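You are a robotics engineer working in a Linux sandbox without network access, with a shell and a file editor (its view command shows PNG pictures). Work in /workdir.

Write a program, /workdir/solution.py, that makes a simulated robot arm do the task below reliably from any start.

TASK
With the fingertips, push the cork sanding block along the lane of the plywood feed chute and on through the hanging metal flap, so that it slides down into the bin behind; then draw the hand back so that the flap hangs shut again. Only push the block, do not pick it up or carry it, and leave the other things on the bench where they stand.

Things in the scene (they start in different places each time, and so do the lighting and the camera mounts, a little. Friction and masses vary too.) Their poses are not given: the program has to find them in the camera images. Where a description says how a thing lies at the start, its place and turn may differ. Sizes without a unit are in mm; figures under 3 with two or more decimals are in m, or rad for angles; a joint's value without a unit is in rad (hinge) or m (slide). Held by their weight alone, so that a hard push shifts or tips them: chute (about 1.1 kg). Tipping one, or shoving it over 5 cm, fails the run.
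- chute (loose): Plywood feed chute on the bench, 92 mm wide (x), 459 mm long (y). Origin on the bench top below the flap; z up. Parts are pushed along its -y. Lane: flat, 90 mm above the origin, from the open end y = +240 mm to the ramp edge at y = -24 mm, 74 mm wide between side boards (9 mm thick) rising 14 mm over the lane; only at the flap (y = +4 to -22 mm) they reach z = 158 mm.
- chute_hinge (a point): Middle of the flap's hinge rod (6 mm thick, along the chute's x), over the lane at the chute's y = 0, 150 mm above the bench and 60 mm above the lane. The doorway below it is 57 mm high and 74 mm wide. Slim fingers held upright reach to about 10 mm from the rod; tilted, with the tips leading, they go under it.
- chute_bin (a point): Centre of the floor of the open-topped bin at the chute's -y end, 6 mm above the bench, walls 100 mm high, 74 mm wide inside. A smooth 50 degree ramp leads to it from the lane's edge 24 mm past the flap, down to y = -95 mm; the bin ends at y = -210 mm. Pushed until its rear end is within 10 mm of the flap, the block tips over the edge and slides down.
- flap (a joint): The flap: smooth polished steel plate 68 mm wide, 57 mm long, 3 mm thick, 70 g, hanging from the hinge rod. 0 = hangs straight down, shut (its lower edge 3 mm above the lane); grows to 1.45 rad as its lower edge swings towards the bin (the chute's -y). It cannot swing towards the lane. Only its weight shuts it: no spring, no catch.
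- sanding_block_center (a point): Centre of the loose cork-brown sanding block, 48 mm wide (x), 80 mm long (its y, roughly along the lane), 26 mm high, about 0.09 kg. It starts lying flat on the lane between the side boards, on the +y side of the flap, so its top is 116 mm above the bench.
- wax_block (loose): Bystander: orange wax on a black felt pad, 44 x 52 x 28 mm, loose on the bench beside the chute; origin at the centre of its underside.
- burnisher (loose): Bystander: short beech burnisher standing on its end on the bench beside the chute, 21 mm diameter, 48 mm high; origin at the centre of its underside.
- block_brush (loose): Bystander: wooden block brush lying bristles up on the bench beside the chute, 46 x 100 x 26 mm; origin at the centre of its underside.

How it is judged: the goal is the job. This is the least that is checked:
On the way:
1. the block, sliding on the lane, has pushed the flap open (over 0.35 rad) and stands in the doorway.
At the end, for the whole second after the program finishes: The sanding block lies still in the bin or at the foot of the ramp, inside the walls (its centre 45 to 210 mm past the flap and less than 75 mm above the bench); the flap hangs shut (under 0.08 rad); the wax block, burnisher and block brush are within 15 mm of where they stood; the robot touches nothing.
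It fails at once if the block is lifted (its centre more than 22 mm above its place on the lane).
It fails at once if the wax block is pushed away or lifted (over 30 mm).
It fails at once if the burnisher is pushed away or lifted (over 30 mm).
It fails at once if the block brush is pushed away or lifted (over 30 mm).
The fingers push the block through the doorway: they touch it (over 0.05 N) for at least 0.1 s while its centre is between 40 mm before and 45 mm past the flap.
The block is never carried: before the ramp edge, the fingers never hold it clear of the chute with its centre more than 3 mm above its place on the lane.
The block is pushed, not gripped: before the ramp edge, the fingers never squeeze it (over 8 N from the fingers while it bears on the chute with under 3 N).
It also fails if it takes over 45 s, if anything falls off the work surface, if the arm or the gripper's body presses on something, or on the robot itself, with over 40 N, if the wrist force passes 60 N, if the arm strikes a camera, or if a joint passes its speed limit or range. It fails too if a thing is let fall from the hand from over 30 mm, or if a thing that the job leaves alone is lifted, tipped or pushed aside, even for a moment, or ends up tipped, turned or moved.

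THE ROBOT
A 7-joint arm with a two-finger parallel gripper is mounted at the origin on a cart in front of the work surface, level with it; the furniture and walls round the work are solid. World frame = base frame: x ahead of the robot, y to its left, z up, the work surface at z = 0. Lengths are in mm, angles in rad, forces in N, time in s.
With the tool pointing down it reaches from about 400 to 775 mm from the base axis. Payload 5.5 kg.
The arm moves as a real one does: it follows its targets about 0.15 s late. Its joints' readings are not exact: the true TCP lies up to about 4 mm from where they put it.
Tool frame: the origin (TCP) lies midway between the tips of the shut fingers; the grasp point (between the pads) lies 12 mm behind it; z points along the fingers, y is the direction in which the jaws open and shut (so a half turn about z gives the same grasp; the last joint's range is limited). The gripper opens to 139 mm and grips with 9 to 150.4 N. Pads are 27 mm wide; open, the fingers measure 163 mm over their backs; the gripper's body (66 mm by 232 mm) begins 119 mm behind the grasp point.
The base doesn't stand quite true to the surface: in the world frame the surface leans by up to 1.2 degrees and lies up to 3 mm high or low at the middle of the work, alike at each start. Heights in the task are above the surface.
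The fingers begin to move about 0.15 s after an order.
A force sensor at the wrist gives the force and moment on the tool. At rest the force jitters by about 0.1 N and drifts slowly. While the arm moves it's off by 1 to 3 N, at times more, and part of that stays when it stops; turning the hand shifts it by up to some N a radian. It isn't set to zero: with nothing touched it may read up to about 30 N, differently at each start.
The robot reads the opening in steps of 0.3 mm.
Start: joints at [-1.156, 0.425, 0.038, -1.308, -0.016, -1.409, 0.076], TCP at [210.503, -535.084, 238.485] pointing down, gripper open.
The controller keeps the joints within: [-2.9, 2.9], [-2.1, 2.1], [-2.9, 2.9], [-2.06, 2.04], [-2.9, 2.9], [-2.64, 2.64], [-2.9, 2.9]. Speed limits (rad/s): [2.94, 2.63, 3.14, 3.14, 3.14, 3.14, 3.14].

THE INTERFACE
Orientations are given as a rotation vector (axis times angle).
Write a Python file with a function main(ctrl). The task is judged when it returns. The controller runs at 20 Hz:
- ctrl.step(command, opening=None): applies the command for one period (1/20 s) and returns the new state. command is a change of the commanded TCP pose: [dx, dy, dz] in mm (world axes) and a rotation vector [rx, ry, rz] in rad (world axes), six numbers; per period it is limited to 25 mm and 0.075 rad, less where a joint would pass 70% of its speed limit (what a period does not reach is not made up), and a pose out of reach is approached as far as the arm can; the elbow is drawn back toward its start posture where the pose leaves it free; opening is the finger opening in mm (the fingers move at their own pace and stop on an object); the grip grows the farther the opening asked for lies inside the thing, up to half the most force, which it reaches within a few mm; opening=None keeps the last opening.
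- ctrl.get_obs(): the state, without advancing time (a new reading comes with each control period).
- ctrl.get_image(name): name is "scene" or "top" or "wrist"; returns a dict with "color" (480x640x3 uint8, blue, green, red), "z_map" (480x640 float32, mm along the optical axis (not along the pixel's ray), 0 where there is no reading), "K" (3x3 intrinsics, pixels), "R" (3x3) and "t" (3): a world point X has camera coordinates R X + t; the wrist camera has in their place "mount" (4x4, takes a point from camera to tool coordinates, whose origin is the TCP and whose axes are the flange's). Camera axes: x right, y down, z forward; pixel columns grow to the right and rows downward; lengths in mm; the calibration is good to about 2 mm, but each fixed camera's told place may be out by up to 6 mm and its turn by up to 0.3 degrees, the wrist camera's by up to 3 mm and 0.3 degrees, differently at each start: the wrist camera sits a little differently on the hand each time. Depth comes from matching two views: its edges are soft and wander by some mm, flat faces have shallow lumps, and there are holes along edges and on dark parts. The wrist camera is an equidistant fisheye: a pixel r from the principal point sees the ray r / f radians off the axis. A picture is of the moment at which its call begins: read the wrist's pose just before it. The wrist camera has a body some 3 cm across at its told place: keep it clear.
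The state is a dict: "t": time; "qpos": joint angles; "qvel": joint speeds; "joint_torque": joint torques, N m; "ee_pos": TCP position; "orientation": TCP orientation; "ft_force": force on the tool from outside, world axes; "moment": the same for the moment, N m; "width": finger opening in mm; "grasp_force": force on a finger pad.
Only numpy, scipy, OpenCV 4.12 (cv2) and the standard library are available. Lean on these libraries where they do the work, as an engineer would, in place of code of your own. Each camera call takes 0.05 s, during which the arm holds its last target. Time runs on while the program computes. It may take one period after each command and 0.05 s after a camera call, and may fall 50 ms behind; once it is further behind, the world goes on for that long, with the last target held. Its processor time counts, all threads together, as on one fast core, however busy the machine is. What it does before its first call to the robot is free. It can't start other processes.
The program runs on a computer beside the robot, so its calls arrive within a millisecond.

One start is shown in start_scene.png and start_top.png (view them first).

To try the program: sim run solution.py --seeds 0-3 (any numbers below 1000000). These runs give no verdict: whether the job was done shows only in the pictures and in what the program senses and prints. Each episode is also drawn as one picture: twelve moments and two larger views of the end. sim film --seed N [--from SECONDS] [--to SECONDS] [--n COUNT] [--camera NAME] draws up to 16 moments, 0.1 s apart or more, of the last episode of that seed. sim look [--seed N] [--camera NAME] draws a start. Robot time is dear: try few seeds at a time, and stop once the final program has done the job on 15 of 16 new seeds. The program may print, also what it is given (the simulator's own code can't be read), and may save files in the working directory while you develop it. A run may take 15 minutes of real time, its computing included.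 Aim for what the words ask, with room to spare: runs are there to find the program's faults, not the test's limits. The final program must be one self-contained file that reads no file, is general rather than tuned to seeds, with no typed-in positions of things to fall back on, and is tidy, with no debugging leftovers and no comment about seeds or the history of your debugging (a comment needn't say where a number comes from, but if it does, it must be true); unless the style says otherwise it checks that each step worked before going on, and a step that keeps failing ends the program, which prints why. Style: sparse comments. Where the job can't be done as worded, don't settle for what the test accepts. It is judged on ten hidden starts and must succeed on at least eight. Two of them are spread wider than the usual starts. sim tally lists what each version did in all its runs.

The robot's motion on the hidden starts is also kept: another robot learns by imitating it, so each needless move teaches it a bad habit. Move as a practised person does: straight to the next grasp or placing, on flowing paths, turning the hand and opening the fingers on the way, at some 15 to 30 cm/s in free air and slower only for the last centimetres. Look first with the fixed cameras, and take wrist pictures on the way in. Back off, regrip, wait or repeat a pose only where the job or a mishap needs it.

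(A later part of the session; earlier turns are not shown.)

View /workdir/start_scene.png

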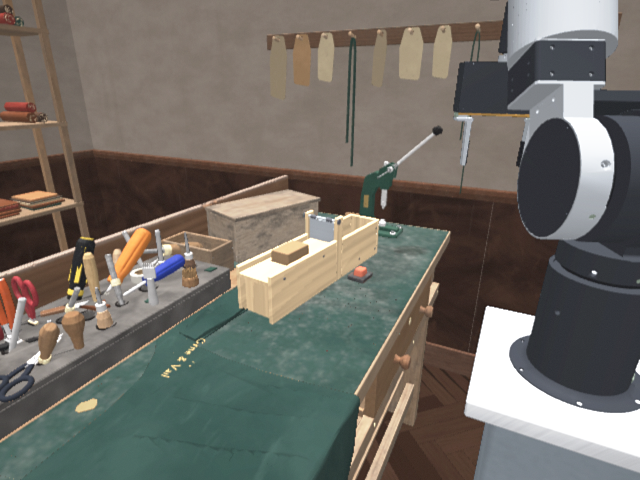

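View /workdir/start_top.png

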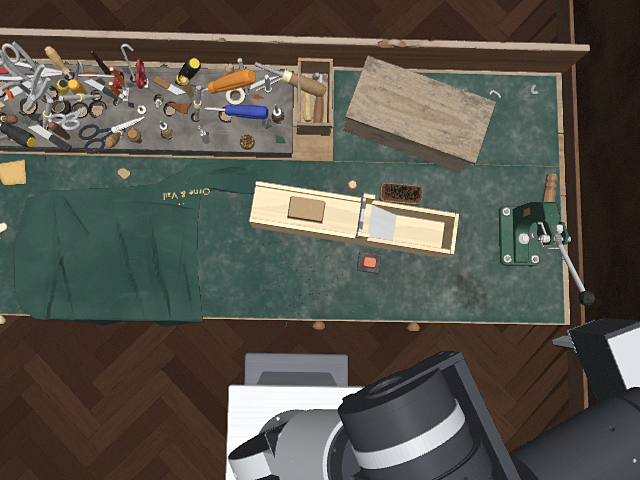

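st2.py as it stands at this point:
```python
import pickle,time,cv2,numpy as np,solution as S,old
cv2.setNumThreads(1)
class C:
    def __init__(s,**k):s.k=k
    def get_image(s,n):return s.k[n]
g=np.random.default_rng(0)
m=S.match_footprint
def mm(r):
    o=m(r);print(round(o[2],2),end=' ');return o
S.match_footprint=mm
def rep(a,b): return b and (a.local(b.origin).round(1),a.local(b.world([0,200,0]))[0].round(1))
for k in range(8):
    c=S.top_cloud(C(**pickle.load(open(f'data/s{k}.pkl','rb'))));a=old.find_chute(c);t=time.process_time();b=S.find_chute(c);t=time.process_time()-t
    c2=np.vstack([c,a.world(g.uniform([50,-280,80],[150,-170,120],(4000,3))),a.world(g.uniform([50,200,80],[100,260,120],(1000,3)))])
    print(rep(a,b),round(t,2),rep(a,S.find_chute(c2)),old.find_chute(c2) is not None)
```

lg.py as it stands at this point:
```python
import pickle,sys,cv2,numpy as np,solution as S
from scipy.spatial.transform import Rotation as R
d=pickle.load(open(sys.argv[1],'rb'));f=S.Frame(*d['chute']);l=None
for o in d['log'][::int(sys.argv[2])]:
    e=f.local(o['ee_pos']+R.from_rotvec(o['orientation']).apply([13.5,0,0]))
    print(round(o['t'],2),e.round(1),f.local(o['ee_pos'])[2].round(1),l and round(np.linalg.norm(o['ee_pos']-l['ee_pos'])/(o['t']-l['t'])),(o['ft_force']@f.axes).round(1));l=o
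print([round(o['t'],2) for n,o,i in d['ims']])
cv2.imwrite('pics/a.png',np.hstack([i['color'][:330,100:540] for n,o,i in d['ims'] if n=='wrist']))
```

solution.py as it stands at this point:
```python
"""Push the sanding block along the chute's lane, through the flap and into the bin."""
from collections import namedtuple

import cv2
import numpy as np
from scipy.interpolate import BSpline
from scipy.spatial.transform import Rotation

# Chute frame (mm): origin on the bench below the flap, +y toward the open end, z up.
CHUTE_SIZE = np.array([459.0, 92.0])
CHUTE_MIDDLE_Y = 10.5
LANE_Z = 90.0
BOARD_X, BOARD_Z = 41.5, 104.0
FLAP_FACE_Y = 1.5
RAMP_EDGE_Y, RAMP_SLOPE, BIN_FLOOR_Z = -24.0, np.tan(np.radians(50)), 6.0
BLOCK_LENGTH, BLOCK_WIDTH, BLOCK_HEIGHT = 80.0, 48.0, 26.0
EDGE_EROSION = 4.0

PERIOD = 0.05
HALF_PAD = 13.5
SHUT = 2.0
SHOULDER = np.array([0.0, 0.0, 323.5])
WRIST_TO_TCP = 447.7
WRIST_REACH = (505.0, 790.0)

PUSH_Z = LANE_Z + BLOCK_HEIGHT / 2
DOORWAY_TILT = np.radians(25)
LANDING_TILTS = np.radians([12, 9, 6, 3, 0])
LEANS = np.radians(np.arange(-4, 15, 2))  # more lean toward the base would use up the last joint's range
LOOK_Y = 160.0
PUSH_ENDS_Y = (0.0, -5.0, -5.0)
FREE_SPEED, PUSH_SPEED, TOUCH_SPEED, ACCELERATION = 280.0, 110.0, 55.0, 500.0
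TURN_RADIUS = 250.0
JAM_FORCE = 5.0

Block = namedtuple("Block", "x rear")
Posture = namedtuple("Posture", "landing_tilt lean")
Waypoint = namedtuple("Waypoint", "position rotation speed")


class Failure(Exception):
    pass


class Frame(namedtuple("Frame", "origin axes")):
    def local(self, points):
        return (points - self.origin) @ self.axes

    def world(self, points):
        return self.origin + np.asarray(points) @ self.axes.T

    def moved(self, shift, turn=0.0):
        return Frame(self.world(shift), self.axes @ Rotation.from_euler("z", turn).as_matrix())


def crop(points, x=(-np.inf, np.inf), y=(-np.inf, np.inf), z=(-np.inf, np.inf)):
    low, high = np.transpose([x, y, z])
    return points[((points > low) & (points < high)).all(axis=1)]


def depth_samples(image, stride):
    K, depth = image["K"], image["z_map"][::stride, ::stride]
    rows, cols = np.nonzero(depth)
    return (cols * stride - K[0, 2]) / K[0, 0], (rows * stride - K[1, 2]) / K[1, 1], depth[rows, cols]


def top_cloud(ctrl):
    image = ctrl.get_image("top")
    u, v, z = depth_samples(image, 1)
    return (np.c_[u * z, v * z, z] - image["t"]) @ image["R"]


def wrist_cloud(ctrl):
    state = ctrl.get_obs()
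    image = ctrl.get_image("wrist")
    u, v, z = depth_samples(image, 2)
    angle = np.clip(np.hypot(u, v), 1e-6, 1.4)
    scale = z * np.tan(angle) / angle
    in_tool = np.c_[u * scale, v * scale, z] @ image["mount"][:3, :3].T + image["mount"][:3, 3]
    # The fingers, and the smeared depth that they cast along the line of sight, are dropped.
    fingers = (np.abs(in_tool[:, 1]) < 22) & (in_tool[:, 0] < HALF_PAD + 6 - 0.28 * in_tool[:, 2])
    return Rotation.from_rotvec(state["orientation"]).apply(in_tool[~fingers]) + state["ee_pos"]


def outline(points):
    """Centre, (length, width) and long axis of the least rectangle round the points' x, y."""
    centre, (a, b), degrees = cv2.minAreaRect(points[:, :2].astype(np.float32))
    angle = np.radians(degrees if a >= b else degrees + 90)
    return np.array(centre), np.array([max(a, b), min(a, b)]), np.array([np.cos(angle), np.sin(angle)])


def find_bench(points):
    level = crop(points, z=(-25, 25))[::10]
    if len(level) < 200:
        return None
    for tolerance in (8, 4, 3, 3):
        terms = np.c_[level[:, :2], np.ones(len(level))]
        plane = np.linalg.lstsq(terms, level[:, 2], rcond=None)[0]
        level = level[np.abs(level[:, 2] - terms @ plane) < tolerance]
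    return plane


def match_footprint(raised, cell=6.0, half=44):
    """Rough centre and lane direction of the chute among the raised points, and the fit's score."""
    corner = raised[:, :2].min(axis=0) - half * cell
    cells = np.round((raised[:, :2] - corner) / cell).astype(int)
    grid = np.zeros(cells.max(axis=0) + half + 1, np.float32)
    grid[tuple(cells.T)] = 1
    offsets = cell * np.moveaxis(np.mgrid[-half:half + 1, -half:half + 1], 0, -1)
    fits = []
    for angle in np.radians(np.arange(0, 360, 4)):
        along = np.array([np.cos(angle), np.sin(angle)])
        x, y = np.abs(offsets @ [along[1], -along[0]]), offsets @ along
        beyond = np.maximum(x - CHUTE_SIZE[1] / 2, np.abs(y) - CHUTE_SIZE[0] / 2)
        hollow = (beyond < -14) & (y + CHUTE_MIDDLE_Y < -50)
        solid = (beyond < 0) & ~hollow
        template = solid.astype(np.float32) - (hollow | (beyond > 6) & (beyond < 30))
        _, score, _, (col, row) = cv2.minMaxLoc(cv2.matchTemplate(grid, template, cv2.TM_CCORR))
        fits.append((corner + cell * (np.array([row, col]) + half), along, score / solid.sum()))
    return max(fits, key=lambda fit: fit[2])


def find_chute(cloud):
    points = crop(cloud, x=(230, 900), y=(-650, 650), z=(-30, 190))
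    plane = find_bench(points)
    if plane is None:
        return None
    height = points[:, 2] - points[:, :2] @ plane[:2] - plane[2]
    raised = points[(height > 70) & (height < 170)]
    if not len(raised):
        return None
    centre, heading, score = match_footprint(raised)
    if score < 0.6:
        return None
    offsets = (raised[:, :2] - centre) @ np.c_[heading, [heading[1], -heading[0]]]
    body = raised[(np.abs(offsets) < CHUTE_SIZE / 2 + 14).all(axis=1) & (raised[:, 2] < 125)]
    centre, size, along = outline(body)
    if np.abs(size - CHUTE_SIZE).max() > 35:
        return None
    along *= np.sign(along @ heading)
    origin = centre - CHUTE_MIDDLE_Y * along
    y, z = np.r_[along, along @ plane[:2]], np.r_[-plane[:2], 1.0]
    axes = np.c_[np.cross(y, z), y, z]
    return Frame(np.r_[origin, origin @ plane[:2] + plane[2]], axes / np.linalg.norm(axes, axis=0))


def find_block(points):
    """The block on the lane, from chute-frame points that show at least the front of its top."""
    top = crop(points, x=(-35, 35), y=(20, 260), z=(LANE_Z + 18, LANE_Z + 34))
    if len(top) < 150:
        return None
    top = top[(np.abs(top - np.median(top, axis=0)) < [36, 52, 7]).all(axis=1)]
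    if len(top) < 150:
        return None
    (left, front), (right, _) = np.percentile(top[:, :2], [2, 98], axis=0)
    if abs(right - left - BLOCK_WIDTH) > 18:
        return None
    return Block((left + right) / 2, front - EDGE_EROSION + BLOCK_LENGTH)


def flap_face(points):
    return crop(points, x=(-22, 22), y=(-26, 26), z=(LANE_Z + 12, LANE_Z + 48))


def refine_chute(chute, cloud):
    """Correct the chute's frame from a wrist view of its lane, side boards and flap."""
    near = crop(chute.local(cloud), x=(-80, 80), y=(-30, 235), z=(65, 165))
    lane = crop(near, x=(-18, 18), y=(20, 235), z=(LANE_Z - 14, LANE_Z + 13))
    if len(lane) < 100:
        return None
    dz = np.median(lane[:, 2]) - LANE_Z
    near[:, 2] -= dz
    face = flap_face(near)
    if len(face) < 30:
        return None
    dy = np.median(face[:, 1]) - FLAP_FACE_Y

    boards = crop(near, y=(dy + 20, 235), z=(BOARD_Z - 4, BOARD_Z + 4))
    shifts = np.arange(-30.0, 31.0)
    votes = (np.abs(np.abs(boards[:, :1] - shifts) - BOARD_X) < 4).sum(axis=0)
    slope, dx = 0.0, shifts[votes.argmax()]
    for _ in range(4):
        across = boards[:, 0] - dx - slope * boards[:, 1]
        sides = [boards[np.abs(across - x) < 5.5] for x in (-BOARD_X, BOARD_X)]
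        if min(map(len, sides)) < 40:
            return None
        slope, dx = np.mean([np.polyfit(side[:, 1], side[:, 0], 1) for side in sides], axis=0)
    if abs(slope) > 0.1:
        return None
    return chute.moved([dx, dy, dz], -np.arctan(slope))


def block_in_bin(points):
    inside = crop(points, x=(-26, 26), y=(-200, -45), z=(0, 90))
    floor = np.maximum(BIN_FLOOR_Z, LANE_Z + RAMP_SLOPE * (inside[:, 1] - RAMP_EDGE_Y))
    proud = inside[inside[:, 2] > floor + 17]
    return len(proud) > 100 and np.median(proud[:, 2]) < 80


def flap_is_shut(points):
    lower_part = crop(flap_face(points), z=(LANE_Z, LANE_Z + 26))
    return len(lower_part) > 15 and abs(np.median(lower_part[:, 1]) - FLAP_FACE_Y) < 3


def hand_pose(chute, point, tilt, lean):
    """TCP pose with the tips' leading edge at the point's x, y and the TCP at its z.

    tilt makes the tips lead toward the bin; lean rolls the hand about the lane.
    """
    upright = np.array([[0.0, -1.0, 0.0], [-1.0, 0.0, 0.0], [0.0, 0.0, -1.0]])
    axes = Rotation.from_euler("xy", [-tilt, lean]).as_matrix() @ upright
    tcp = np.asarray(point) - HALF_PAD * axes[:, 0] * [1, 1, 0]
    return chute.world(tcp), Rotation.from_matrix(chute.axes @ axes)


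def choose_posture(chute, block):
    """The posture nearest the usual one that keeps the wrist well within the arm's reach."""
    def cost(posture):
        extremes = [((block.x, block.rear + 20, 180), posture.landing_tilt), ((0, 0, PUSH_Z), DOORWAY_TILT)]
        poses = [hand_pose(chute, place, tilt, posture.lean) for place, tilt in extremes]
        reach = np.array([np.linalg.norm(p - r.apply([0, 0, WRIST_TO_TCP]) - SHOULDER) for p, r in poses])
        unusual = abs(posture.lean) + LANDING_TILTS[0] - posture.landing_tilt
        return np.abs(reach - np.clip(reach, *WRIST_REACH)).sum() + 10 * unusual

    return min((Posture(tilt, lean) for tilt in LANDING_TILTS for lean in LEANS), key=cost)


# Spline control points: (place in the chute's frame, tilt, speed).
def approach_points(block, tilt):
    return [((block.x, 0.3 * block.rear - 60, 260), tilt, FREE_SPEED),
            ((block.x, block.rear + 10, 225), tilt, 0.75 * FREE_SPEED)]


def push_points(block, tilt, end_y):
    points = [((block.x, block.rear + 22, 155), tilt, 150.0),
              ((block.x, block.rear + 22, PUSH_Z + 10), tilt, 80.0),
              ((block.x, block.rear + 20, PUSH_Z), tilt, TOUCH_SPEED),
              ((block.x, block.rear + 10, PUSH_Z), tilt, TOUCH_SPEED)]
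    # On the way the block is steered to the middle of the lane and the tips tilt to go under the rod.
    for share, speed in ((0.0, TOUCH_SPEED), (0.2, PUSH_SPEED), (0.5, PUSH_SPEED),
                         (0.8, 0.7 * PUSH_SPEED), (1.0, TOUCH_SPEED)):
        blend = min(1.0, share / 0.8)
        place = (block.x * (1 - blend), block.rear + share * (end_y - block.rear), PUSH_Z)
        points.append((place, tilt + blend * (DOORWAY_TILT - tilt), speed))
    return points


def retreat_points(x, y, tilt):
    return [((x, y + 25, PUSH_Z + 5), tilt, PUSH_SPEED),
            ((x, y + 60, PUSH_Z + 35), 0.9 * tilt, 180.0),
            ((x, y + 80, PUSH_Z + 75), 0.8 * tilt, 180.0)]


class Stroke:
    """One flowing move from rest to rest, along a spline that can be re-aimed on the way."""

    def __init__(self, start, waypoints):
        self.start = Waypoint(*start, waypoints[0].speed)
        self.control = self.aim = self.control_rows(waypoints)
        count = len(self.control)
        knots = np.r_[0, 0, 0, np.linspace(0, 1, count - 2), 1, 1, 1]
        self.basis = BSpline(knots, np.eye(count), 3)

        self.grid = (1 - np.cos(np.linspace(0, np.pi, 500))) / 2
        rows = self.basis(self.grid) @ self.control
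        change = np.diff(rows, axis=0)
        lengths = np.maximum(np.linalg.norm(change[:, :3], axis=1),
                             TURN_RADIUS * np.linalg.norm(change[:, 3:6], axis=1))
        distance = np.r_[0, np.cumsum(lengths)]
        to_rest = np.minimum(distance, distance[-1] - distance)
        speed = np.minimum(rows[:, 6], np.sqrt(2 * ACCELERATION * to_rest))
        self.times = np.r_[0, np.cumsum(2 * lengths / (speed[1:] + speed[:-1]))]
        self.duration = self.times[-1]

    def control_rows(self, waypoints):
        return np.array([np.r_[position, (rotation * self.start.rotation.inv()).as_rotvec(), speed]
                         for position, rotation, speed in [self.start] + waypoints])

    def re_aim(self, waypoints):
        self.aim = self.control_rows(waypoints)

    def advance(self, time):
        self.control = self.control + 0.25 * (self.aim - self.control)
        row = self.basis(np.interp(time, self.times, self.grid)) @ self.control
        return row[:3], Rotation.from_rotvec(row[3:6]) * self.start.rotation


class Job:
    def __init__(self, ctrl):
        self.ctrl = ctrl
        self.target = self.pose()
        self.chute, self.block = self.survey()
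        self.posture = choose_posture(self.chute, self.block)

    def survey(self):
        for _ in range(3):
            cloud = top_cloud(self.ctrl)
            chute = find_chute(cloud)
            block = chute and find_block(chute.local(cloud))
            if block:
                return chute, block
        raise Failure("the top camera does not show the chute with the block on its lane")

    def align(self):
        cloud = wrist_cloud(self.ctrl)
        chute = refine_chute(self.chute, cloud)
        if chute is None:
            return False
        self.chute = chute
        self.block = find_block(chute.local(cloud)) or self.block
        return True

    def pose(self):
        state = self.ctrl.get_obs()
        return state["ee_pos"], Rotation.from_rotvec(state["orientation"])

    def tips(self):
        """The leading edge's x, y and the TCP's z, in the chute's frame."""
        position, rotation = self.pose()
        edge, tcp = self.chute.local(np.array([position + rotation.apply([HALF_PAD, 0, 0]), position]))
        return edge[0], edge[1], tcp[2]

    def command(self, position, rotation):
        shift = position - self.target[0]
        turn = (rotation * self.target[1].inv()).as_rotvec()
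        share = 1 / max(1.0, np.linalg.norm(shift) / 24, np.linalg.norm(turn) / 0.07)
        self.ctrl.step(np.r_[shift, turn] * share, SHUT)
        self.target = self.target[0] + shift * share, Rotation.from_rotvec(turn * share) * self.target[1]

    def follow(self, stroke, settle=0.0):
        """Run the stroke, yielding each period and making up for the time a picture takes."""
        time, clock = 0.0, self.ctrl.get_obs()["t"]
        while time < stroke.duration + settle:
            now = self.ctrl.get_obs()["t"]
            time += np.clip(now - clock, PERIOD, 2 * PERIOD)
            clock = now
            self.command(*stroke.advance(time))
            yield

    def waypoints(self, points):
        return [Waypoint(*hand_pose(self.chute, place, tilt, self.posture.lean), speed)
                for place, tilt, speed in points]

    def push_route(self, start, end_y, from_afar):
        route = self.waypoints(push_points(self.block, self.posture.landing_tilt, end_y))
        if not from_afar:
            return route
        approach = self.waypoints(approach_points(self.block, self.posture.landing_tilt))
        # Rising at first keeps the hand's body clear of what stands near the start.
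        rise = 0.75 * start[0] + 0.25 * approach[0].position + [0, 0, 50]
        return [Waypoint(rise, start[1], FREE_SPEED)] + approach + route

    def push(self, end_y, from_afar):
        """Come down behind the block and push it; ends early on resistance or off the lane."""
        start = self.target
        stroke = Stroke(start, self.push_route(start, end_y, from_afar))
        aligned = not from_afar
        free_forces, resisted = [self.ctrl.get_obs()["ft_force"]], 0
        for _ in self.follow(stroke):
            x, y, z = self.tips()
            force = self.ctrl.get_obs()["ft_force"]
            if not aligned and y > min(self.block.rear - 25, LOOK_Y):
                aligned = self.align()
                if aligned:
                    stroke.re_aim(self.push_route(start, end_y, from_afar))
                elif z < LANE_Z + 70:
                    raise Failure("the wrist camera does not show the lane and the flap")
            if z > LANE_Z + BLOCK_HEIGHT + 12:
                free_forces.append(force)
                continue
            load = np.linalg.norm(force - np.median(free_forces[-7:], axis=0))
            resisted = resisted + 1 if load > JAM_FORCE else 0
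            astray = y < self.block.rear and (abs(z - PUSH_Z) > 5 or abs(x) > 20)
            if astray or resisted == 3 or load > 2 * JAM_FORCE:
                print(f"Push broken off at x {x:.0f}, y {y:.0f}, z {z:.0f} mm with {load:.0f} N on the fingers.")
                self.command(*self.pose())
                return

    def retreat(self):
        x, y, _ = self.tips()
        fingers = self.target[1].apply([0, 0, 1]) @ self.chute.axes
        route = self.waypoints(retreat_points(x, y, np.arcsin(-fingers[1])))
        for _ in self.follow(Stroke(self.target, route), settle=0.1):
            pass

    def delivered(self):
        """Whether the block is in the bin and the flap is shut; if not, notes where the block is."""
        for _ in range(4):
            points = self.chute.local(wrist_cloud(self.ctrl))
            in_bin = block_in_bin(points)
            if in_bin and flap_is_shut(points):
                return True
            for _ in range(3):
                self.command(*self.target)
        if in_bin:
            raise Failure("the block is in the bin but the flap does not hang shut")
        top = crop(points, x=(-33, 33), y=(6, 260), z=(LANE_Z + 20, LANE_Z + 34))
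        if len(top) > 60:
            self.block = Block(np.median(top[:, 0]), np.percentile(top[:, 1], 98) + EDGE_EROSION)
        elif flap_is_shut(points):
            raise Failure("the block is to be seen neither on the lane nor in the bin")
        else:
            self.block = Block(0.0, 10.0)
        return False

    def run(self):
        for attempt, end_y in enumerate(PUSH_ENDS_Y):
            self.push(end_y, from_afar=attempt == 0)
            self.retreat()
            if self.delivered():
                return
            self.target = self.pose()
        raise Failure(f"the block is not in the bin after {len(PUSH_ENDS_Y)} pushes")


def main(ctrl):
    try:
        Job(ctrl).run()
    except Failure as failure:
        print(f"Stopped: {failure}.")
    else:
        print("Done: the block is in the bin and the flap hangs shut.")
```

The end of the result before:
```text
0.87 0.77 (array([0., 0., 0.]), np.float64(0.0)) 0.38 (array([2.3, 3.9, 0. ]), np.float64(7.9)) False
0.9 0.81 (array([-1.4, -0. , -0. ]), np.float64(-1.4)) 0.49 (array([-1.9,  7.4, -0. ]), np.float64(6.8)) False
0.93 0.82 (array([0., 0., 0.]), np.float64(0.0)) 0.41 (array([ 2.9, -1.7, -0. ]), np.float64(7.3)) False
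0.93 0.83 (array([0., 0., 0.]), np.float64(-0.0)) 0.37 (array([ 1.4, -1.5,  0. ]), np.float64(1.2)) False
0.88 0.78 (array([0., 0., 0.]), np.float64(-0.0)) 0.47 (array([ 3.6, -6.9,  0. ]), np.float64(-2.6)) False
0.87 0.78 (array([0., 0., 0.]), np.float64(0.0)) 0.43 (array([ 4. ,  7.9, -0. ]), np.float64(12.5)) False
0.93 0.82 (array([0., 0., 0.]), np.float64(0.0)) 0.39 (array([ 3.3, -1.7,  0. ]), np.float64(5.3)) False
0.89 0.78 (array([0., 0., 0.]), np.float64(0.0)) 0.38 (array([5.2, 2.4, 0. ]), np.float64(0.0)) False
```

```bash
cd /workdir; python3 - <<'E'
s=open('solution.py').read()
a=s.index('def match_footprint');b=s.index('def find_chute')
s=s[:a]+'''def footprint(along):
    """Template of the chute from above: +1 where it is raised, -1 in the bin and round about."""
    span = np.arange(-TEMPLATE_HALF, TEMPLATE_HALF + 1) * CELL
    offsets = np.stack(np.meshgrid(span, span, indexing="ij"), axis=-1)
    x, y = offsets @ [along[1], -along[0]], offsets @ along
    beyond = np.maximum(np.abs(x) - CHUTE_SIZE[1] / 2, np.abs(y) - CHUTE_SIZE[0] / 2)
    hollow = (beyond < -14) & (y + CHUTE_MIDDLE_Y < -50)
    solid = (beyond < 0) & ~hollow
    around = (beyond > 6) & (beyond < 30)
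    return np.float32((1.0 * solid - hollow - around) / solid.sum())


HEADINGS = [np.array([np.cos(angle), np.sin(angle)]) for angle in np.radians(np.arange(0, 360, 4))]
FOOTPRINTS = [footprint(heading) for heading in HEADINGS]


def match_footprint(raised):
    """Rough centre and heading of the chute among the raised points, and the fit's score."""
    margin = TEMPLATE_HALF - 4
    corner = raised[:, :2].min(axis=0) - margin * CELL
    cells = np.round((raised[:, :2] - corner) / CELL).astype(int)
    grid = np.zeros(np.maximum(cells.max(axis=0) + margin, 2 * TEMPLATE_HALF) + 1, np.float32)
    grid[tuple(cells.T)] = 1
    fits = []
    for heading, template in zip(HEADINGS, FOOTPRINTS):
        _, score, _, (col, row) = cv2.minMaxLoc(cv2.matchTemplate(grid, template, cv2.TM_CCORR))
        fits.append((corner + CELL * (np.array([row, col]) + TEMPLATE_HALF), heading, score))
    return max(fits, key=lambda fit: fit[2])


'''+s[b:]
s=s.replace("EDGE_EROSION = 4.0\n","\nEDGE_EROSION = 4.0\nCELL, TEMPLATE_HALF = 8.0, 33\n").replace("CHUTE_SIZE / 2 + 14","CHUTE_SIZE / 2 + 16")
open('solution.py','w').write(s)
E
python3 st2.py; cat solution.py
```

```text
0.88 0.76 (array([0., 0., 0.]), np.float64(0.0)) 0.24 (array([7.6, 1.2, 0. ]), np.float64(11.1)) False
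0.89 0.8 (array([-0.7, -0. , -0. ]), np.float64(-0.7)) 0.31 (array([-1.7,  9.1, -0. ]), np.float64(7.2)) False
0.94 0.82 (array([0., 0., 0.]), np.float64(0.0)) 0.3 (array([ 4.2,  2.5, -0. ]), np.float64(8.7)) False
0.9 0.78 (array([0., 0., 0.]), np.float64(-0.0)) 0.3 (array([5.1, 1.6, 0. ]), np.float64(4.9)) False
0.86 0.76 (array([0., 0., 0.]), np.float64(-0.0)) 0.32 (array([ 2.1, -7.1, -0. ]), np.float64(-4.5)) False
0.88 0.78 (array([0., 0., 0.]), np.float64(0.0)) 0.3 (array([ 5.8,  3.5, -0. ]), np.float64(14.2)) False
0.9 0.79 (array([0., 0., 0.]), np.float64(0.0)) 0.22 (array([ 5.6,  4.8, -0. ]), np.float64(7.6)) False
0.9 0.79 (array([0., 0., 0.]), np.float64(0.0)) 0.31 (array([ 4.5, -0.1,  0. ]), np.float64(-0.6)) False
"""Push the sanding block along the chute's lane, through the flap and into the bin."""
from collections import namedtuple

import cv2
import numpy as np
from scipy.interpolate import BSpline
from scipy.spatial.transform import Rotation

# Chute frame (mm): origin on the bench below the flap, +y toward the open end, z up.
CHUTE_SIZE = np.array([459.0, 92.0])
CHUTE_MIDDLE_Y = 10.5
LANE_Z = 90.0
BOARD_X, BOARD_Z = 41.5, 104.0
FLAP_FACE_Y = 1.5
RAMP_EDGE_Y, RAMP_SLOPE, BIN_FLOOR_Z = -24.0, np.tan(np.radians(50)), 6.0
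BLOCK_LENGTH, BLOCK_WIDTH, BLOCK_HEIGHT = 80.0, 48.0, 26.0

EDGE_EROSION = 4.0
CELL, TEMPLATE_HALF = 8.0, 33

PERIOD = 0.05
HALF_PAD = 13.5
SHUT = 2.0
SHOULDER = np.array([0.0, 0.0, 323.5])
WRIST_TO_TCP = 447.7
WRIST_REACH = (505.0, 790.0)

PUSH_Z = LANE_Z + BLOCK_HEIGHT / 2
DOORWAY_TILT = np.radians(25)
LANDING_TILTS = np.radians([12, 9, 6, 3, 0])
LEANS = np.radians(np.arange(-4, 15, 2))  # more lean toward the base would use up the last joint's range
LOOK_Y = 160.0
PUSH_ENDS_Y = (0.0, -5.0, -5.0)
FREE_SPEED, PUSH_SPEED, TOUCH_SPEED, ACCELERATION = 280.0, 110.0, 55.0, 500.0
TURN_RADIUS = 250.0
JAM_FORCE = 5.0

Block = namedtuple("Block", "x rear")
Posture = namedtuple("Posture", "landing_tilt lean")
Waypoint = namedtuple("Waypoint", "position rotation speed")


class Failure(Exception):
    pass


class Frame(namedtuple("Frame", "origin axes")):
    def local(self, points):
        return (points - self.origin) @ self.axes

    def world(self, points):
        return self.origin + np.asarray(points) @ self.axes.T

    def moved(self, shift, turn=0.0):
        return Frame(self.world(shift), self.axes @ Rotation.from_euler("z", turn).as_matrix())


def crop(points, x=(-np.inf, np.inf), y=(-np.inf, np.inf), z=(-np.inf, np.inf)):
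    low, high = np.transpose([x, y, z])
    return points[((points > low) & (points < high)).all(axis=1)]


def depth_samples(image, stride):
    K, depth = image["K"], image["z_map"][::stride, ::stride]
    rows, cols = np.nonzero(depth)
    return (cols * stride - K[0, 2]) / K[0, 0], (rows * stride - K[1, 2]) / K[1, 1], depth[rows, cols]


def top_cloud(ctrl):
    image = ctrl.get_image("top")
    u, v, z = depth_samples(image, 1)
    return (np.c_[u * z, v * z, z] - image["t"]) @ image["R"]


def wrist_cloud(ctrl):
    state = ctrl.get_obs()
    image = ctrl.get_image("wrist")
    u, v, z = depth_samples(image, 2)
    angle = np.clip(np.hypot(u, v), 1e-6, 1.4)
    scale = z * np.tan(angle) / angle
    in_tool = np.c_[u * scale, v * scale, z] @ image["mount"][:3, :3].T + image["mount"][:3, 3]
    # The fingers, and the smeared depth that they cast along the line of sight, are dropped.
    fingers = (np.abs(in_tool[:, 1]) < 22) & (in_tool[:, 0] < HALF_PAD + 6 - 0.28 * in_tool[:, 2])
    return Rotation.from_rotvec(state["orientation"]).apply(in_tool[~fingers]) + state["ee_pos"]


def outline(points):
    """Centre, (length, width) and long axis of the least rectangle round the points' x, y."""
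    centre, (a, b), degrees = cv2.minAreaRect(points[:, :2].astype(np.float32))
    angle = np.radians(degrees if a >= b else degrees + 90)
    return np.array(centre), np.array([max(a, b), min(a, b)]), np.array([np.cos(angle), np.sin(angle)])


def find_bench(points):
    level = crop(points, z=(-25, 25))[::10]
    if len(level) < 200:
        return None
    for tolerance in (8, 4, 3, 3):
        terms = np.c_[level[:, :2], np.ones(len(level))]
        plane = np.linalg.lstsq(terms, level[:, 2], rcond=None)[0]
        level = level[np.abs(level[:, 2] - terms @ plane) < tolerance]
    return plane


def footprint(along):
    """Template of the chute from above: +1 where it is raised, -1 in the bin and round about."""
    span = np.arange(-TEMPLATE_HALF, TEMPLATE_HALF + 1) * CELL
    offsets = np.stack(np.meshgrid(span, span, indexing="ij"), axis=-1)
    x, y = offsets @ [along[1], -along[0]], offsets @ along
    beyond = np.maximum(np.abs(x) - CHUTE_SIZE[1] / 2, np.abs(y) - CHUTE_SIZE[0] / 2)
    hollow = (beyond < -14) & (y + CHUTE_MIDDLE_Y < -50)
    solid = (beyond < 0) & ~hollow
    around = (beyond > 6) & (beyond < 30)
    return np.float32((1.0 * solid - hollow - around) / solid.sum())


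HEADINGS = [np.array([np.cos(angle), np.sin(angle)]) for angle in np.radians(np.arange(0, 360, 4))]
FOOTPRINTS = [footprint(heading) for heading in HEADINGS]


def match_footprint(raised):
    """Rough centre and heading of the chute among the raised points, and the fit's score."""
    margin = TEMPLATE_HALF - 4
    corner = raised[:, :2].min(axis=0) - margin * CELL
    cells = np.round((raised[:, :2] - corner) / CELL).astype(int)
    grid = np.zeros(np.maximum(cells.max(axis=0) + margin, 2 * TEMPLATE_HALF) + 1, np.float32)
    grid[tuple(cells.T)] = 1
    fits = []
    for heading, template in zip(HEADINGS, FOOTPRINTS):
        _, score, _, (col, row) = cv2.minMaxLoc(cv2.matchTemplate(grid, template, cv2.TM_CCORR))
        fits.append((corner + CELL * (np.array([row, col]) + TEMPLATE_HALF), heading, score))
    return max(fits, key=lambda fit: fit[2])


def find_chute(cloud):
    points = crop(cloud, x=(230, 900), y=(-650, 650), z=(-30, 190))
    plane = find_bench(points)
    if plane is None:
        return None
    height = points[:, 2] - points[:, :2] @ plane[:2] - plane[2]
    raised = points[(height > 70) & (height < 170)]
    if not len(raised):
        return None
    centre, heading, score = match_footprint(raised)
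    if score < 0.6:
        return None
    offsets = (raised[:, :2] - centre) @ np.c_[heading, [heading[1], -heading[0]]]
    body = raised[(np.abs(offsets) < CHUTE_SIZE / 2 + 16).all(axis=1) & (raised[:, 2] < 125)]
    centre, size, along = outline(body)
    if np.abs(size - CHUTE_SIZE).max() > 35:
        return None
    along *= np.sign(along @ heading)
    origin = centre - CHUTE_MIDDLE_Y * along
    y, z = np.r_[along, along @ plane[:2]], np.r_[-plane[:2], 1.0]
    axes = np.c_[np.cross(y, z), y, z]
    return Frame(np.r_[origin, origin @ plane[:2] + plane[2]], axes / np.linalg.norm(axes, axis=0))


def find_block(points):
    """The block on the lane, from chute-frame points that show at least the front of its top."""
    top = crop(points, x=(-35, 35), y=(20, 260), z=(LANE_Z + 18, LANE_Z + 34))
    if len(top) < 150:
        return None
    top = top[(np.abs(top - np.median(top, axis=0)) < [36, 52, 7]).all(axis=1)]
    if len(top) < 150:
        return None
    (left, front), (right, _) = np.percentile(top[:, :2], [2, 98], axis=0)
    if abs(right - left - BLOCK_WIDTH) > 18:
        return None
    return Block((left + right) / 2, front - EDGE_EROSION + BLOCK_LENGTH)


def flap_face(points):
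    return crop(points, x=(-22, 22), y=(-26, 26), z=(LANE_Z + 12, LANE_Z + 48))


def refine_chute(chute, cloud):
    """Correct the chute's frame from a wrist view of its lane, side boards and flap."""
    near = crop(chute.local(cloud), x=(-80, 80), y=(-30, 235), z=(65, 165))
    lane = crop(near, x=(-18, 18), y=(20, 235), z=(LANE_Z - 14, LANE_Z + 13))
    if len(lane) < 100:
        return None
    dz = np.median(lane[:, 2]) - LANE_Z
    near[:, 2] -= dz
    face = flap_face(near)
    if len(face) < 30:
        return None
    dy = np.median(face[:, 1]) - FLAP_FACE_Y

    boards = crop(near, y=(dy + 20, 235), z=(BOARD_Z - 4, BOARD_Z + 4))
    shifts = np.arange(-30.0, 31.0)
    votes = (np.abs(np.abs(boards[:, :1] - shifts) - BOARD_X) < 4).sum(axis=0)
    slope, dx = 0.0, shifts[votes.argmax()]
    for _ in range(4):
        across = boards[:, 0] - dx - slope * boards[:, 1]
        sides = [boards[np.abs(across - x) < 5.5] for x in (-BOARD_X, BOARD_X)]
        if min(map(len, sides)) < 40:
            return None
        slope, dx = np.mean([np.polyfit(side[:, 1], side[:, 0], 1) for side in sides], axis=0)
    if abs(slope) > 0.1:
        return None
    return chute.moved([dx, dy, dz], -np.arctan(slope))


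def block_in_bin(points):
    inside = crop(points, x=(-26, 26), y=(-200, -45), z=(0, 90))
    floor = np.maximum(BIN_FLOOR_Z, LANE_Z + RAMP_SLOPE * (inside[:, 1] - RAMP_EDGE_Y))
    proud = inside[inside[:, 2] > floor + 17]
    return len(proud) > 100 and np.median(proud[:, 2]) < 80


def flap_is_shut(points):
    lower_part = crop(flap_face(points), z=(LANE_Z, LANE_Z + 26))
    return len(lower_part) > 15 and abs(np.median(lower_part[:, 1]) - FLAP_FACE_Y) < 3


def hand_pose(chute, point, tilt, lean):
    """TCP pose with the tips' leading edge at the point's x, y and the TCP at its z.

    tilt makes the tips lead toward the bin; lean rolls the hand about the lane.
    """
    upright = np.array([[0.0, -1.0, 0.0], [-1.0, 0.0, 0.0], [0.0, 0.0, -1.0]])
    axes = Rotation.from_euler("xy", [-tilt, lean]).as_matrix() @ upright
    tcp = np.asarray(point) - HALF_PAD * axes[:, 0] * [1, 1, 0]
    return chute.world(tcp), Rotation.from_matrix(chute.axes @ axes)


def choose_posture(chute, block):
    """The posture nearest the usual one that keeps the wrist well within the arm's reach."""
    def cost(posture):
        extremes = [((block.x, block.rear + 20, 180), posture.landing_tilt), ((0, 0, PUSH_Z), DOORWAY_TILT)]
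        poses = [hand_pose(chute, place, tilt, posture.lean) for place, tilt in extremes]
        reach = np.array([np.linalg.norm(p - r.apply([0, 0, WRIST_TO_TCP]) - SHOULDER) for p, r in poses])
        unusual = abs(posture.lean) + LANDING_TILTS[0] - posture.landing_tilt
        return np.abs(reach - np.clip(reach, *WRIST_REACH)).sum() + 10 * unusual

    return min((Posture(tilt, lean) for tilt in LANDING_TILTS for lean in LEANS), key=cost)


# Spline control points: (place in the chute's frame, tilt, speed).
def approach_points(block, tilt):
    return [((block.x, 0.3 * block.rear - 60, 260), tilt, FREE_SPEED),
            ((block.x, block.rear + 10, 225), tilt, 0.75 * FREE_SPEED)]


def push_points(block, tilt, end_y):
    points = [((block.x, block.rear + 22, 155), tilt, 150.0),
              ((block.x, block.rear + 22, PUSH_Z + 10), tilt, 80.0),
              ((block.x, block.rear + 20, PUSH_Z), tilt, TOUCH_SPEED),
              ((block.x, block.rear + 10, PUSH_Z), tilt, TOUCH_SPEED)]
    # On the way the block is steered to the middle of the lane and the tips tilt to go under the rod.
    for share, speed in ((0.0, TOUCH_SPEED), (0.2, PUSH_SPEED), (0.5, PUSH_SPEED),
                         (0.8, 0.7 * PUSH_SPEED), (1.0, TOUCH_SPEED)):
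        blend = min(1.0, share / 0.8)
        place = (block.x * (1 - blend), block.rear + share * (end_y - block.rear), PUSH_Z)
        points.append((place, tilt + blend * (DOORWAY_TILT - tilt), speed))
    return points


def retreat_points(x, y, tilt):
    return [((x, y + 25, PUSH_Z + 5), tilt, PUSH_SPEED),
            ((x, y + 60, PUSH_Z + 35), 0.9 * tilt, 180.0),
            ((x, y + 80, PUSH_Z + 75), 0.8 * tilt, 180.0)]


class Stroke:
    """One flowing move from rest to rest, along a spline that can be re-aimed on the way."""

    def __init__(self, start, waypoints):
        self.start = Waypoint(*start, waypoints[0].speed)
        self.control = self.aim = self.control_rows(waypoints)
        count = len(self.control)
        knots = np.r_[0, 0, 0, np.linspace(0, 1, count - 2), 1, 1, 1]
        self.basis = BSpline(knots, np.eye(count), 3)

        self.grid = (1 - np.cos(np.linspace(0, np.pi, 500))) / 2
        rows = self.basis(self.grid) @ self.control
        change = np.diff(rows, axis=0)
        lengths = np.maximum(np.linalg.norm(change[:, :3], axis=1),
                             TURN_RADIUS * np.linalg.norm(change[:, 3:6], axis=1))
        distance = np.r_[0, np.cumsum(lengths)]
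        to_rest = np.minimum(distance, distance[-1] - distance)
        speed = np.minimum(rows[:, 6], np.sqrt(2 * ACCELERATION * to_rest))
        self.times = np.r_[0, np.cumsum(2 * lengths / (speed[1:] + speed[:-1]))]
        self.duration = self.times[-1]

    def control_rows(self, waypoints):
        return np.array([np.r_[position, (rotation * self.start.rotation.inv()).as_rotvec(), speed]
                         for position, rotation, speed in [self.start] + waypoints])

    def re_aim(self, waypoints):
        self.aim = self.control_rows(waypoints)

    def advance(self, time):
        self.control = self.control + 0.25 * (self.aim - self.control)
        row = self.basis(np.interp(time, self.times, self.grid)) @ self.control
        return row[:3], Rotation.from_rotvec(row[3:6]) * self.start.rotation


class Job:
    def __init__(self, ctrl):
        self.ctrl = ctrl
        self.target = self.pose()
        self.chute, self.block = self.survey()
        self.posture = choose_posture(self.chute, self.block)

    def survey(self):
        for _ in range(3):
            cloud = top_cloud(self.ctrl)
            chute = find_chute(cloud)
            block = chute and find_block(chute.local(cloud))
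            if block:
                return chute, block
        raise Failure("the top camera does not show the chute with the block on its lane")

    def align(self):
        cloud = wrist_cloud(self.ctrl)
        chute = refine_chute(self.chute, cloud)
        if chute is None:
            return False
        self.chute = chute
        self.block = find_block(chute.local(cloud)) or self.block
        return True

    def pose(self):
        state = self.ctrl.get_obs()
        return state["ee_pos"], Rotation.from_rotvec(state["orientation"])

    def tips(self):
        """The leading edge's x, y and the TCP's z, in the chute's frame."""
        position, rotation = self.pose()
        edge, tcp = self.chute.local(np.array([position + rotation.apply([HALF_PAD, 0, 0]), position]))
        return edge[0], edge[1], tcp[2]

    def command(self, position, rotation):
        shift = position - self.target[0]
        turn = (rotation * self.target[1].inv()).as_rotvec()
        share = 1 / max(1.0, np.linalg.norm(shift) / 24, np.linalg.norm(turn) / 0.07)
        self.ctrl.step(np.r_[shift, turn] * share, SHUT)
        self.target = self.target[0] + shift * share, Rotation.from_rotvec(turn * share) * self.target[1]

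    def follow(self, stroke, settle=0.0):
        """Run the stroke, yielding each period and making up for the time a picture takes."""
        time, clock = 0.0, self.ctrl.get_obs()["t"]
        while time < stroke.duration + settle:
            now = self.ctrl.get_obs()["t"]
            time += np.clip(now - clock, PERIOD, 2 * PERIOD)
            clock = now
            self.command(*stroke.advance(time))
            yield

    def waypoints(self, points):
        return [Waypoint(*hand_pose(self.chute, place, tilt, self.posture.lean), speed)
                for place, tilt, speed in points]

    def push_route(self, start, end_y, from_afar):
        route = self.waypoints(push_points(self.block, self.posture.landing_tilt, end_y))
        if not from_afar:
            return route
        approach = self.waypoints(approach_points(self.block, self.posture.landing_tilt))
        # Rising at first keeps the hand's body clear of what stands near the start.
        rise = 0.75 * start[0] + 0.25 * approach[0].position + [0, 0, 50]
        return [Waypoint(rise, start[1], FREE_SPEED)] + approach + route

    def push(self, end_y, from_afar):
        """Come down behind the block and push it; ends early on resistance or off the lane."""
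        start = self.target
        stroke = Stroke(start, self.push_route(start, end_y, from_afar))
        aligned = not from_afar
        free_forces, resisted = [self.ctrl.get_obs()["ft_force"]], 0
        for _ in self.follow(stroke):
            x, y, z = self.tips()
            force = self.ctrl.get_obs()["ft_force"]
            if not aligned and y > min(self.block.rear - 25, LOOK_Y):
                aligned = self.align()
                if aligned:
                    stroke.re_aim(self.push_route(start, end_y, from_afar))
                elif z < LANE_Z + 70:
                    raise Failure("the wrist camera does not show the lane and the flap")
            if z > LANE_Z + BLOCK_HEIGHT + 12:
                free_forces.append(force)
                continue
            load = np.linalg.norm(force - np.median(free_forces[-7:], axis=0))
            resisted = resisted + 1 if load > JAM_FORCE else 0
            astray = y < self.block.rear and (abs(z - PUSH_Z) > 5 or abs(x) > 20)
            if astray or resisted == 3 or load > 2 * JAM_FORCE:
                print(f"Push broken off at x {x:.0f}, y {y:.0f}, z {z:.0f} mm with {load:.0f} N on the fingers.")
                self.command(*self.pose())
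                return

    def retreat(self):
        x, y, _ = self.tips()
        fingers = self.target[1].apply([0, 0, 1]) @ self.chute.axes
        route = self.waypoints(retreat_points(x, y, np.arcsin(-fingers[1])))
        for _ in self.follow(Stroke(self.target, route), settle=0.1):
            pass

    def delivered(self):
        """Whether the block is in the bin and the flap is shut; if not, notes where the block is."""
        for _ in range(4):
            points = self.chute.local(wrist_cloud(self.ctrl))
            in_bin = block_in_bin(points)
            if in_bin and flap_is_shut(points):
                return True
            for _ in range(3):
                self.command(*self.target)
        if in_bin:
            raise Failure("the block is in the bin but the flap does not hang shut")
        top = crop(points, x=(-33, 33), y=(6, 260), z=(LANE_Z + 20, LANE_Z + 34))
        if len(top) > 60:
            self.block = Block(np.median(top[:, 0]), np.percentile(top[:, 1], 98) + EDGE_EROSION)
        elif flap_is_shut(points):
            raise Failure("the block is to be seen neither on the lane nor in the bin")
        else:
            self.block = Block(0.0, 10.0)
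        return False

    def run(self):
        for attempt, end_y in enumerate(PUSH_ENDS_Y):
            self.push(end_y, from_afar=attempt == 0)
            self.retreat()
            if self.delivered():
                return
            self.target = self.pose()
        raise Failure(f"the block is not in the bin after {len(PUSH_ENDS_Y)} pushes")


def main(ctrl):
    try:
        Job(ctrl).run()
    except Failure as failure:
        print(f"Stopped: {failure}.")
    else:
        print("Done: the block is in the bin and the flap hangs shut.")
```

```bash
cd /workdir; sim run solution.py --seeds 100-107
```

```text
seed 100: ran (9.36 s, 0.16 s of it while the program computed)
  peaks (forces smoothed over 0.04 s; joint_speed as a share of its limit): {'wrist_N': 1.89, 'joint_speed': 0.36}
  printed:
    Done: the block is in the bin and the flap hangs shut.
seed 101: ran (9.44 s, 0.14 s of it while the program computed)
  peaks (forces smoothed over 0.04 s; joint_speed as a share of its limit): {'wrist_N': 1.84, 'joint_speed': 0.33}
  printed:
    Done: the block is in the bin and the flap hangs shut.
seed 102: ran (8.9 s)
  peaks (forces smoothed over 0.04 s; joint_speed as a share of its limit): {'wrist_N': 2.49, 'joint_speed': 0.32}
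  printed:
    Done: the block is in the bin and the flap hangs shut.
seed 103: ran (8.39 s, 0.09 s of it while the program computed)
  peaks (forces smoothed over 0.04 s; joint_speed as a share of its limit): {'wrist_N': 1.93, 'joint_speed': 0.29}
  printed:
    Done: the block is in the bin and the flap hangs shut.
seed 104: ran (9.45 s)
  peaks (forces smoothed over 0.04 s; joint_speed as a share of its limit): {'wrist_N': 1.89, 'joint_speed': 0.33}
  printed:
    Done: the block is in the bin and the flap hangs shut.
seed 105: ran (9.2 s)
  peaks (forces smoothed over 0.04 s; joint_speed as a share of its limit): {'wrist_N': 1.7, 'joint_speed': 0.32}
  printed:
    Done: the block is in the bin and the flap hangs shut.
seed 106: ran (8.49 s, 0.14 s of it while the program computed)
  peaks (forces smoothed over 0.04 s; joint_speed as a share of its limit): {'wrist_N': 1.91, 'joint_speed': 0.32}
  printed:
    Done: the block is in the bin and the flap hangs shut.
seed 107: ran (8.67 s, 0.07 s of it while the program computed)
  peaks (forces smoothed over 0.04 s; joint_speed as a share of its limit): {'wrist_N': 2.0, 'joint_speed': 0.29}
  printed:
    Done: the block is in the bin and the flap hangs shut.
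seed 100 drawn, picture: /workdir/pics/film_31_100.png
seed 101 drawn, picture: /workdir/pics/film_31_101.png
seed 102 drawn, picture: /workdir/pics/film_31_102.png
seed 103 drawn, picture: /workdir/pics/film_31_103.png
seed 104 drawn, picture: /workdir/pics/film_31_104.png
seed 105 drawn, picture: /workdir/pics/film_31_105.png
seed 106 drawn, picture: /workdir/pics/film_31_106.png
seed 107 drawn, picture: /workdir/pics/film_31_107.png
8 run
```

```bash
cd /workdir; sim run solution.py --seeds 108-115 | grep -v drawn; python3 - <<'E'
import cv2,glob,numpy as np
T=[]
for s in range(100,116):
    I=cv2.imread(glob.glob(f'pics/film_*_{s}.png')[0])
    t=np.hstack([I[745:945,230:390],I[815:1015,700:1060]]);t=cv2.convertScaleAbs(t,alpha=1.4);cv2.putText(t,str(s),(2,14),0,.5,(0,255,255));T.append(t)
T+= [T[0]*0]*2
cv2.imwrite('pics/a.png',np.vstack([np.hstack(T[i:i+3]) for i in range(0,18,3)]))
E
```

View /workdir/pics/a.png

```text
seed 108: ran (8.9 s)
  peaks (forces smoothed over 0.04 s; joint_speed as a share of its limit): {'wrist_N': 1.75, 'joint_speed': 0.35}
  printed:
    Done: the block is in the bin and the flap hangs shut.
seed 109: ran (9.32 s, 0.12 s of it while the program computed)
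  peaks (forces smoothed over 0.04 s; joint_speed as a share of its limit): {'wrist_N': 1.79, 'joint_speed': 0.31}
  printed:
    Done: the block is in the bin and the flap hangs shut.
seed 110: ran (9.97 s, 0.12 s of it while the program computed)
  peaks (forces smoothed over 0.04 s; joint_speed as a share of its limit): {'wrist_N': 2.05, 'joint_speed': 0.31}
  printed:
    Done: the block is in the bin and the flap hangs shut.
seed 111: ran (8.72 s, 0.07 s of it while the program computed)
  peaks (forces smoothed over 0.04 s; joint_speed as a share of its limit): {'wrist_N': 1.85, 'joint_speed': 0.27}
  printed:
    Done: the block is in the bin and the flap hangs shut.
seed 112: ran (9.35 s)
  peaks (forces smoothed over 0.04 s; joint_speed as a share of its limit): {'wrist_N': 1.95, 'joint_speed': 0.35}
  printed:
    Done: the block is in the bin and the flap hangs shut.
seed 113: ran (9.96 s, 0.06 s of it while the program computed)
  peaks (forces smoothed over 0.04 s; joint_speed as a share of its limit): {'wrist_N': 1.93, 'joint_speed': 0.3}
  printed:
    Done: the block is in the bin and the flap hangs shut.
seed 114: ran (9.07 s, 0.07 s of it while the program computed)
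  peaks (forces smoothed over 0.04 s; joint_speed as a share of its limit): {'wrist_N': 1.99, 'joint_speed': 0.3}
  printed:
    Done: the block is in the bin and the flap hangs shut.
seed 115: ran (8.65 s, 0.1 s of it while the program computed)
  peaks (forces smoothed over 0.04 s; joint_speed as a share of its limit): {'wrist_N': 2.29, 'joint_speed': 0.28}
  printed:
    Done: the block is in the bin and the flap hangs shut.
8 run
```

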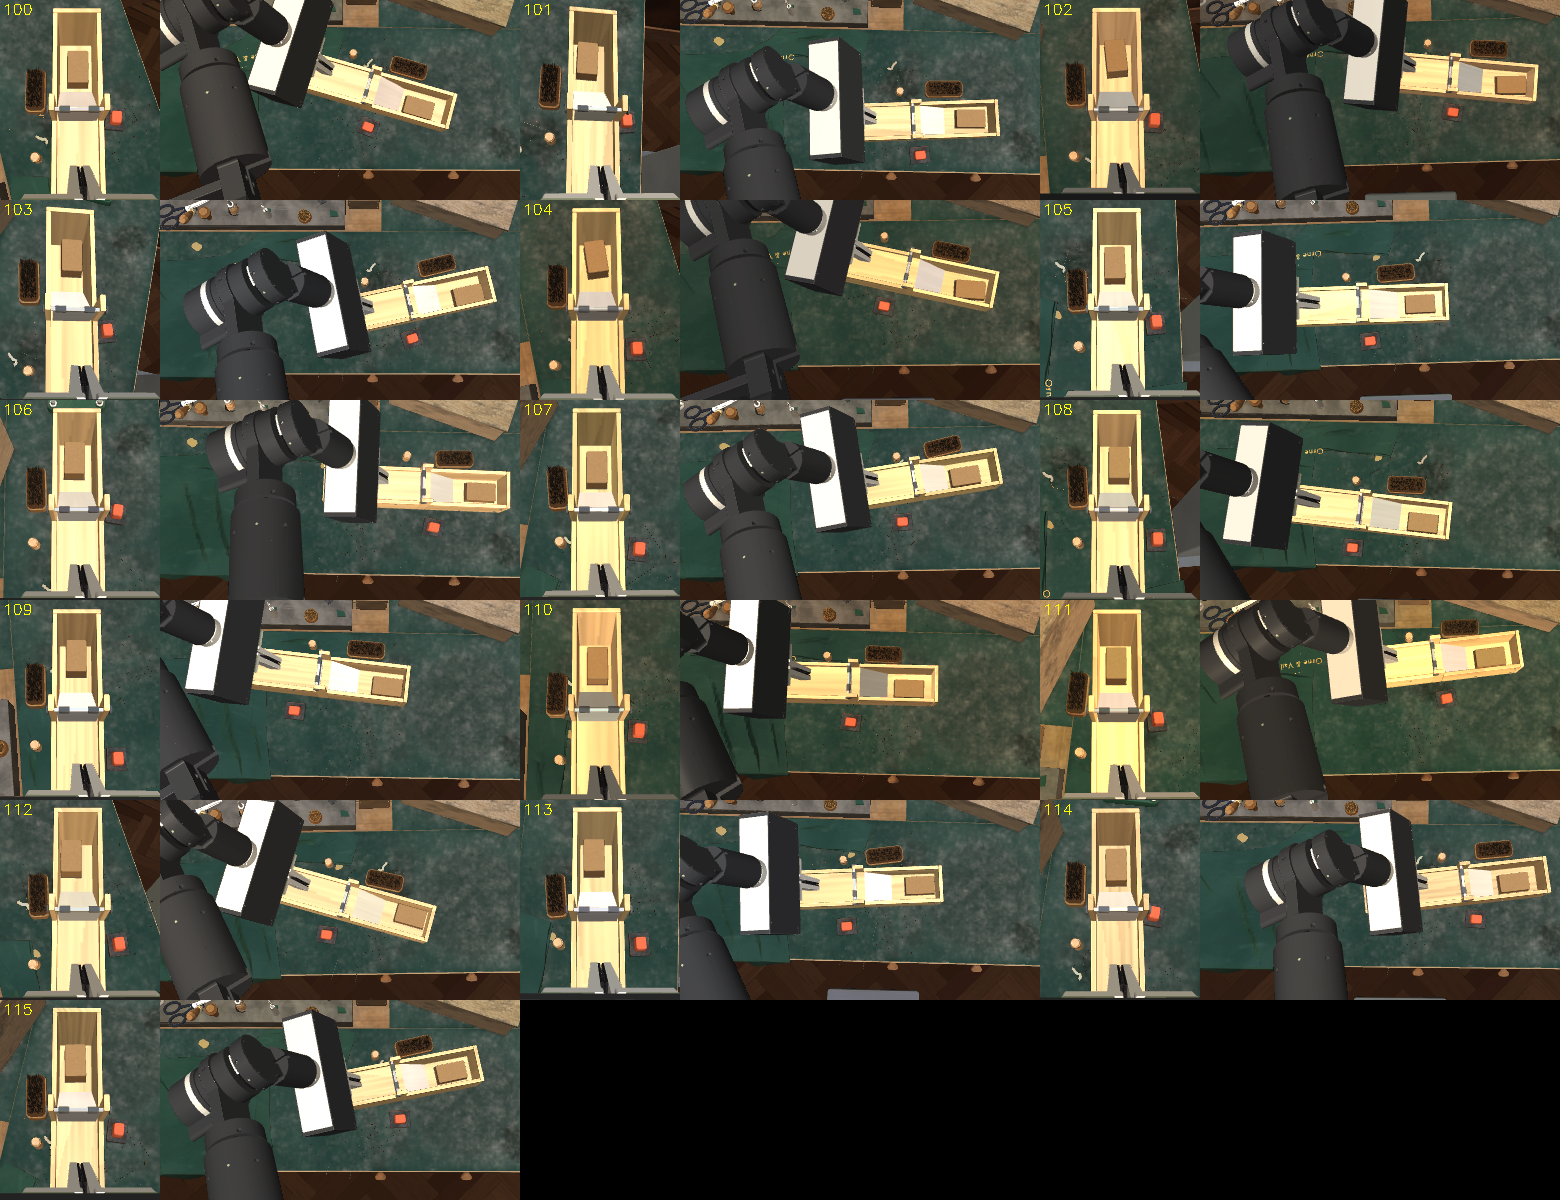

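```bash
cd /workdir; sim tally; rm -rf data __pycache__ coarse.py dbg.py ex.py grab.py k2.py k3.py k4.py kin.py lg.py off.py old.py st.py st2.py t1.py t2.py t3.py v.py wrap.txt; ls
```

```text
versions 1-1: 8 runs
version 2, ex.py: 1 runs, on seeds 0; peak wrist force 4 N, highest fall 0 mm, largest shift of a thing to be left alone 0 mm
version 3, dbg.py: 2 runs, on seeds 0-1; peak wrist force 2 N, highest fall 17 mm, largest shift of a thing to be left alone 0 mm
version 4, dbg.py: 4 runs, on seeds 2-5; peak wrist force 2 N, highest fall 15 mm, largest shift of a thing to be left alone 0 mm
version 5, t1.py: 1 runs, on seeds 6; peak wrist force 2 N, highest fall 15 mm, largest shift of a thing to be left alone 0 mm
version 6, t2.py: 1 runs, on seeds 7; peak wrist force 6 N, highest fall 18 mm, largest shift of a thing to be left alone 0 mm
version 7, t3.py: 1 runs, on seeds 3; peak wrist force 7 N, highest fall 0 mm, largest shift of a thing to be left alone 0 mm
version 8, t3.py: 1 runs, on seeds 1; peak wrist force 2 N, highest fall 0 mm, largest shift of a thing to be left alone 0 mm
version 9, t3.py: 1 runs, on seeds 3; peak wrist force 3 N, highest fall 0 mm, largest shift of a thing to be left alone 0 mm
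version 10, t3.py: 1 runs, on seeds 3; peak wrist force 2 N, highest fall 0 mm, largest shift of a thing to be left alone 0 mm
version 11, t1.py: 1 runs, on seeds 0; peak wrist force 2 N, highest fall 15 mm, largest shift of a thing to be left alone 0 mm
version 12, t1.py: 1 runs, on seeds 3; peak wrist force 2 N, highest fall 13 mm, largest shift of a thing to be left alone 0 mm
version 13, solution.py as it stands: 16 runs, on seeds 100-115; peak wrist force 2 N, highest fall 20 mm, largest shift of a thing to be left alone 0 mm
pics
solution.py
start_scene.png
start_top.png
```

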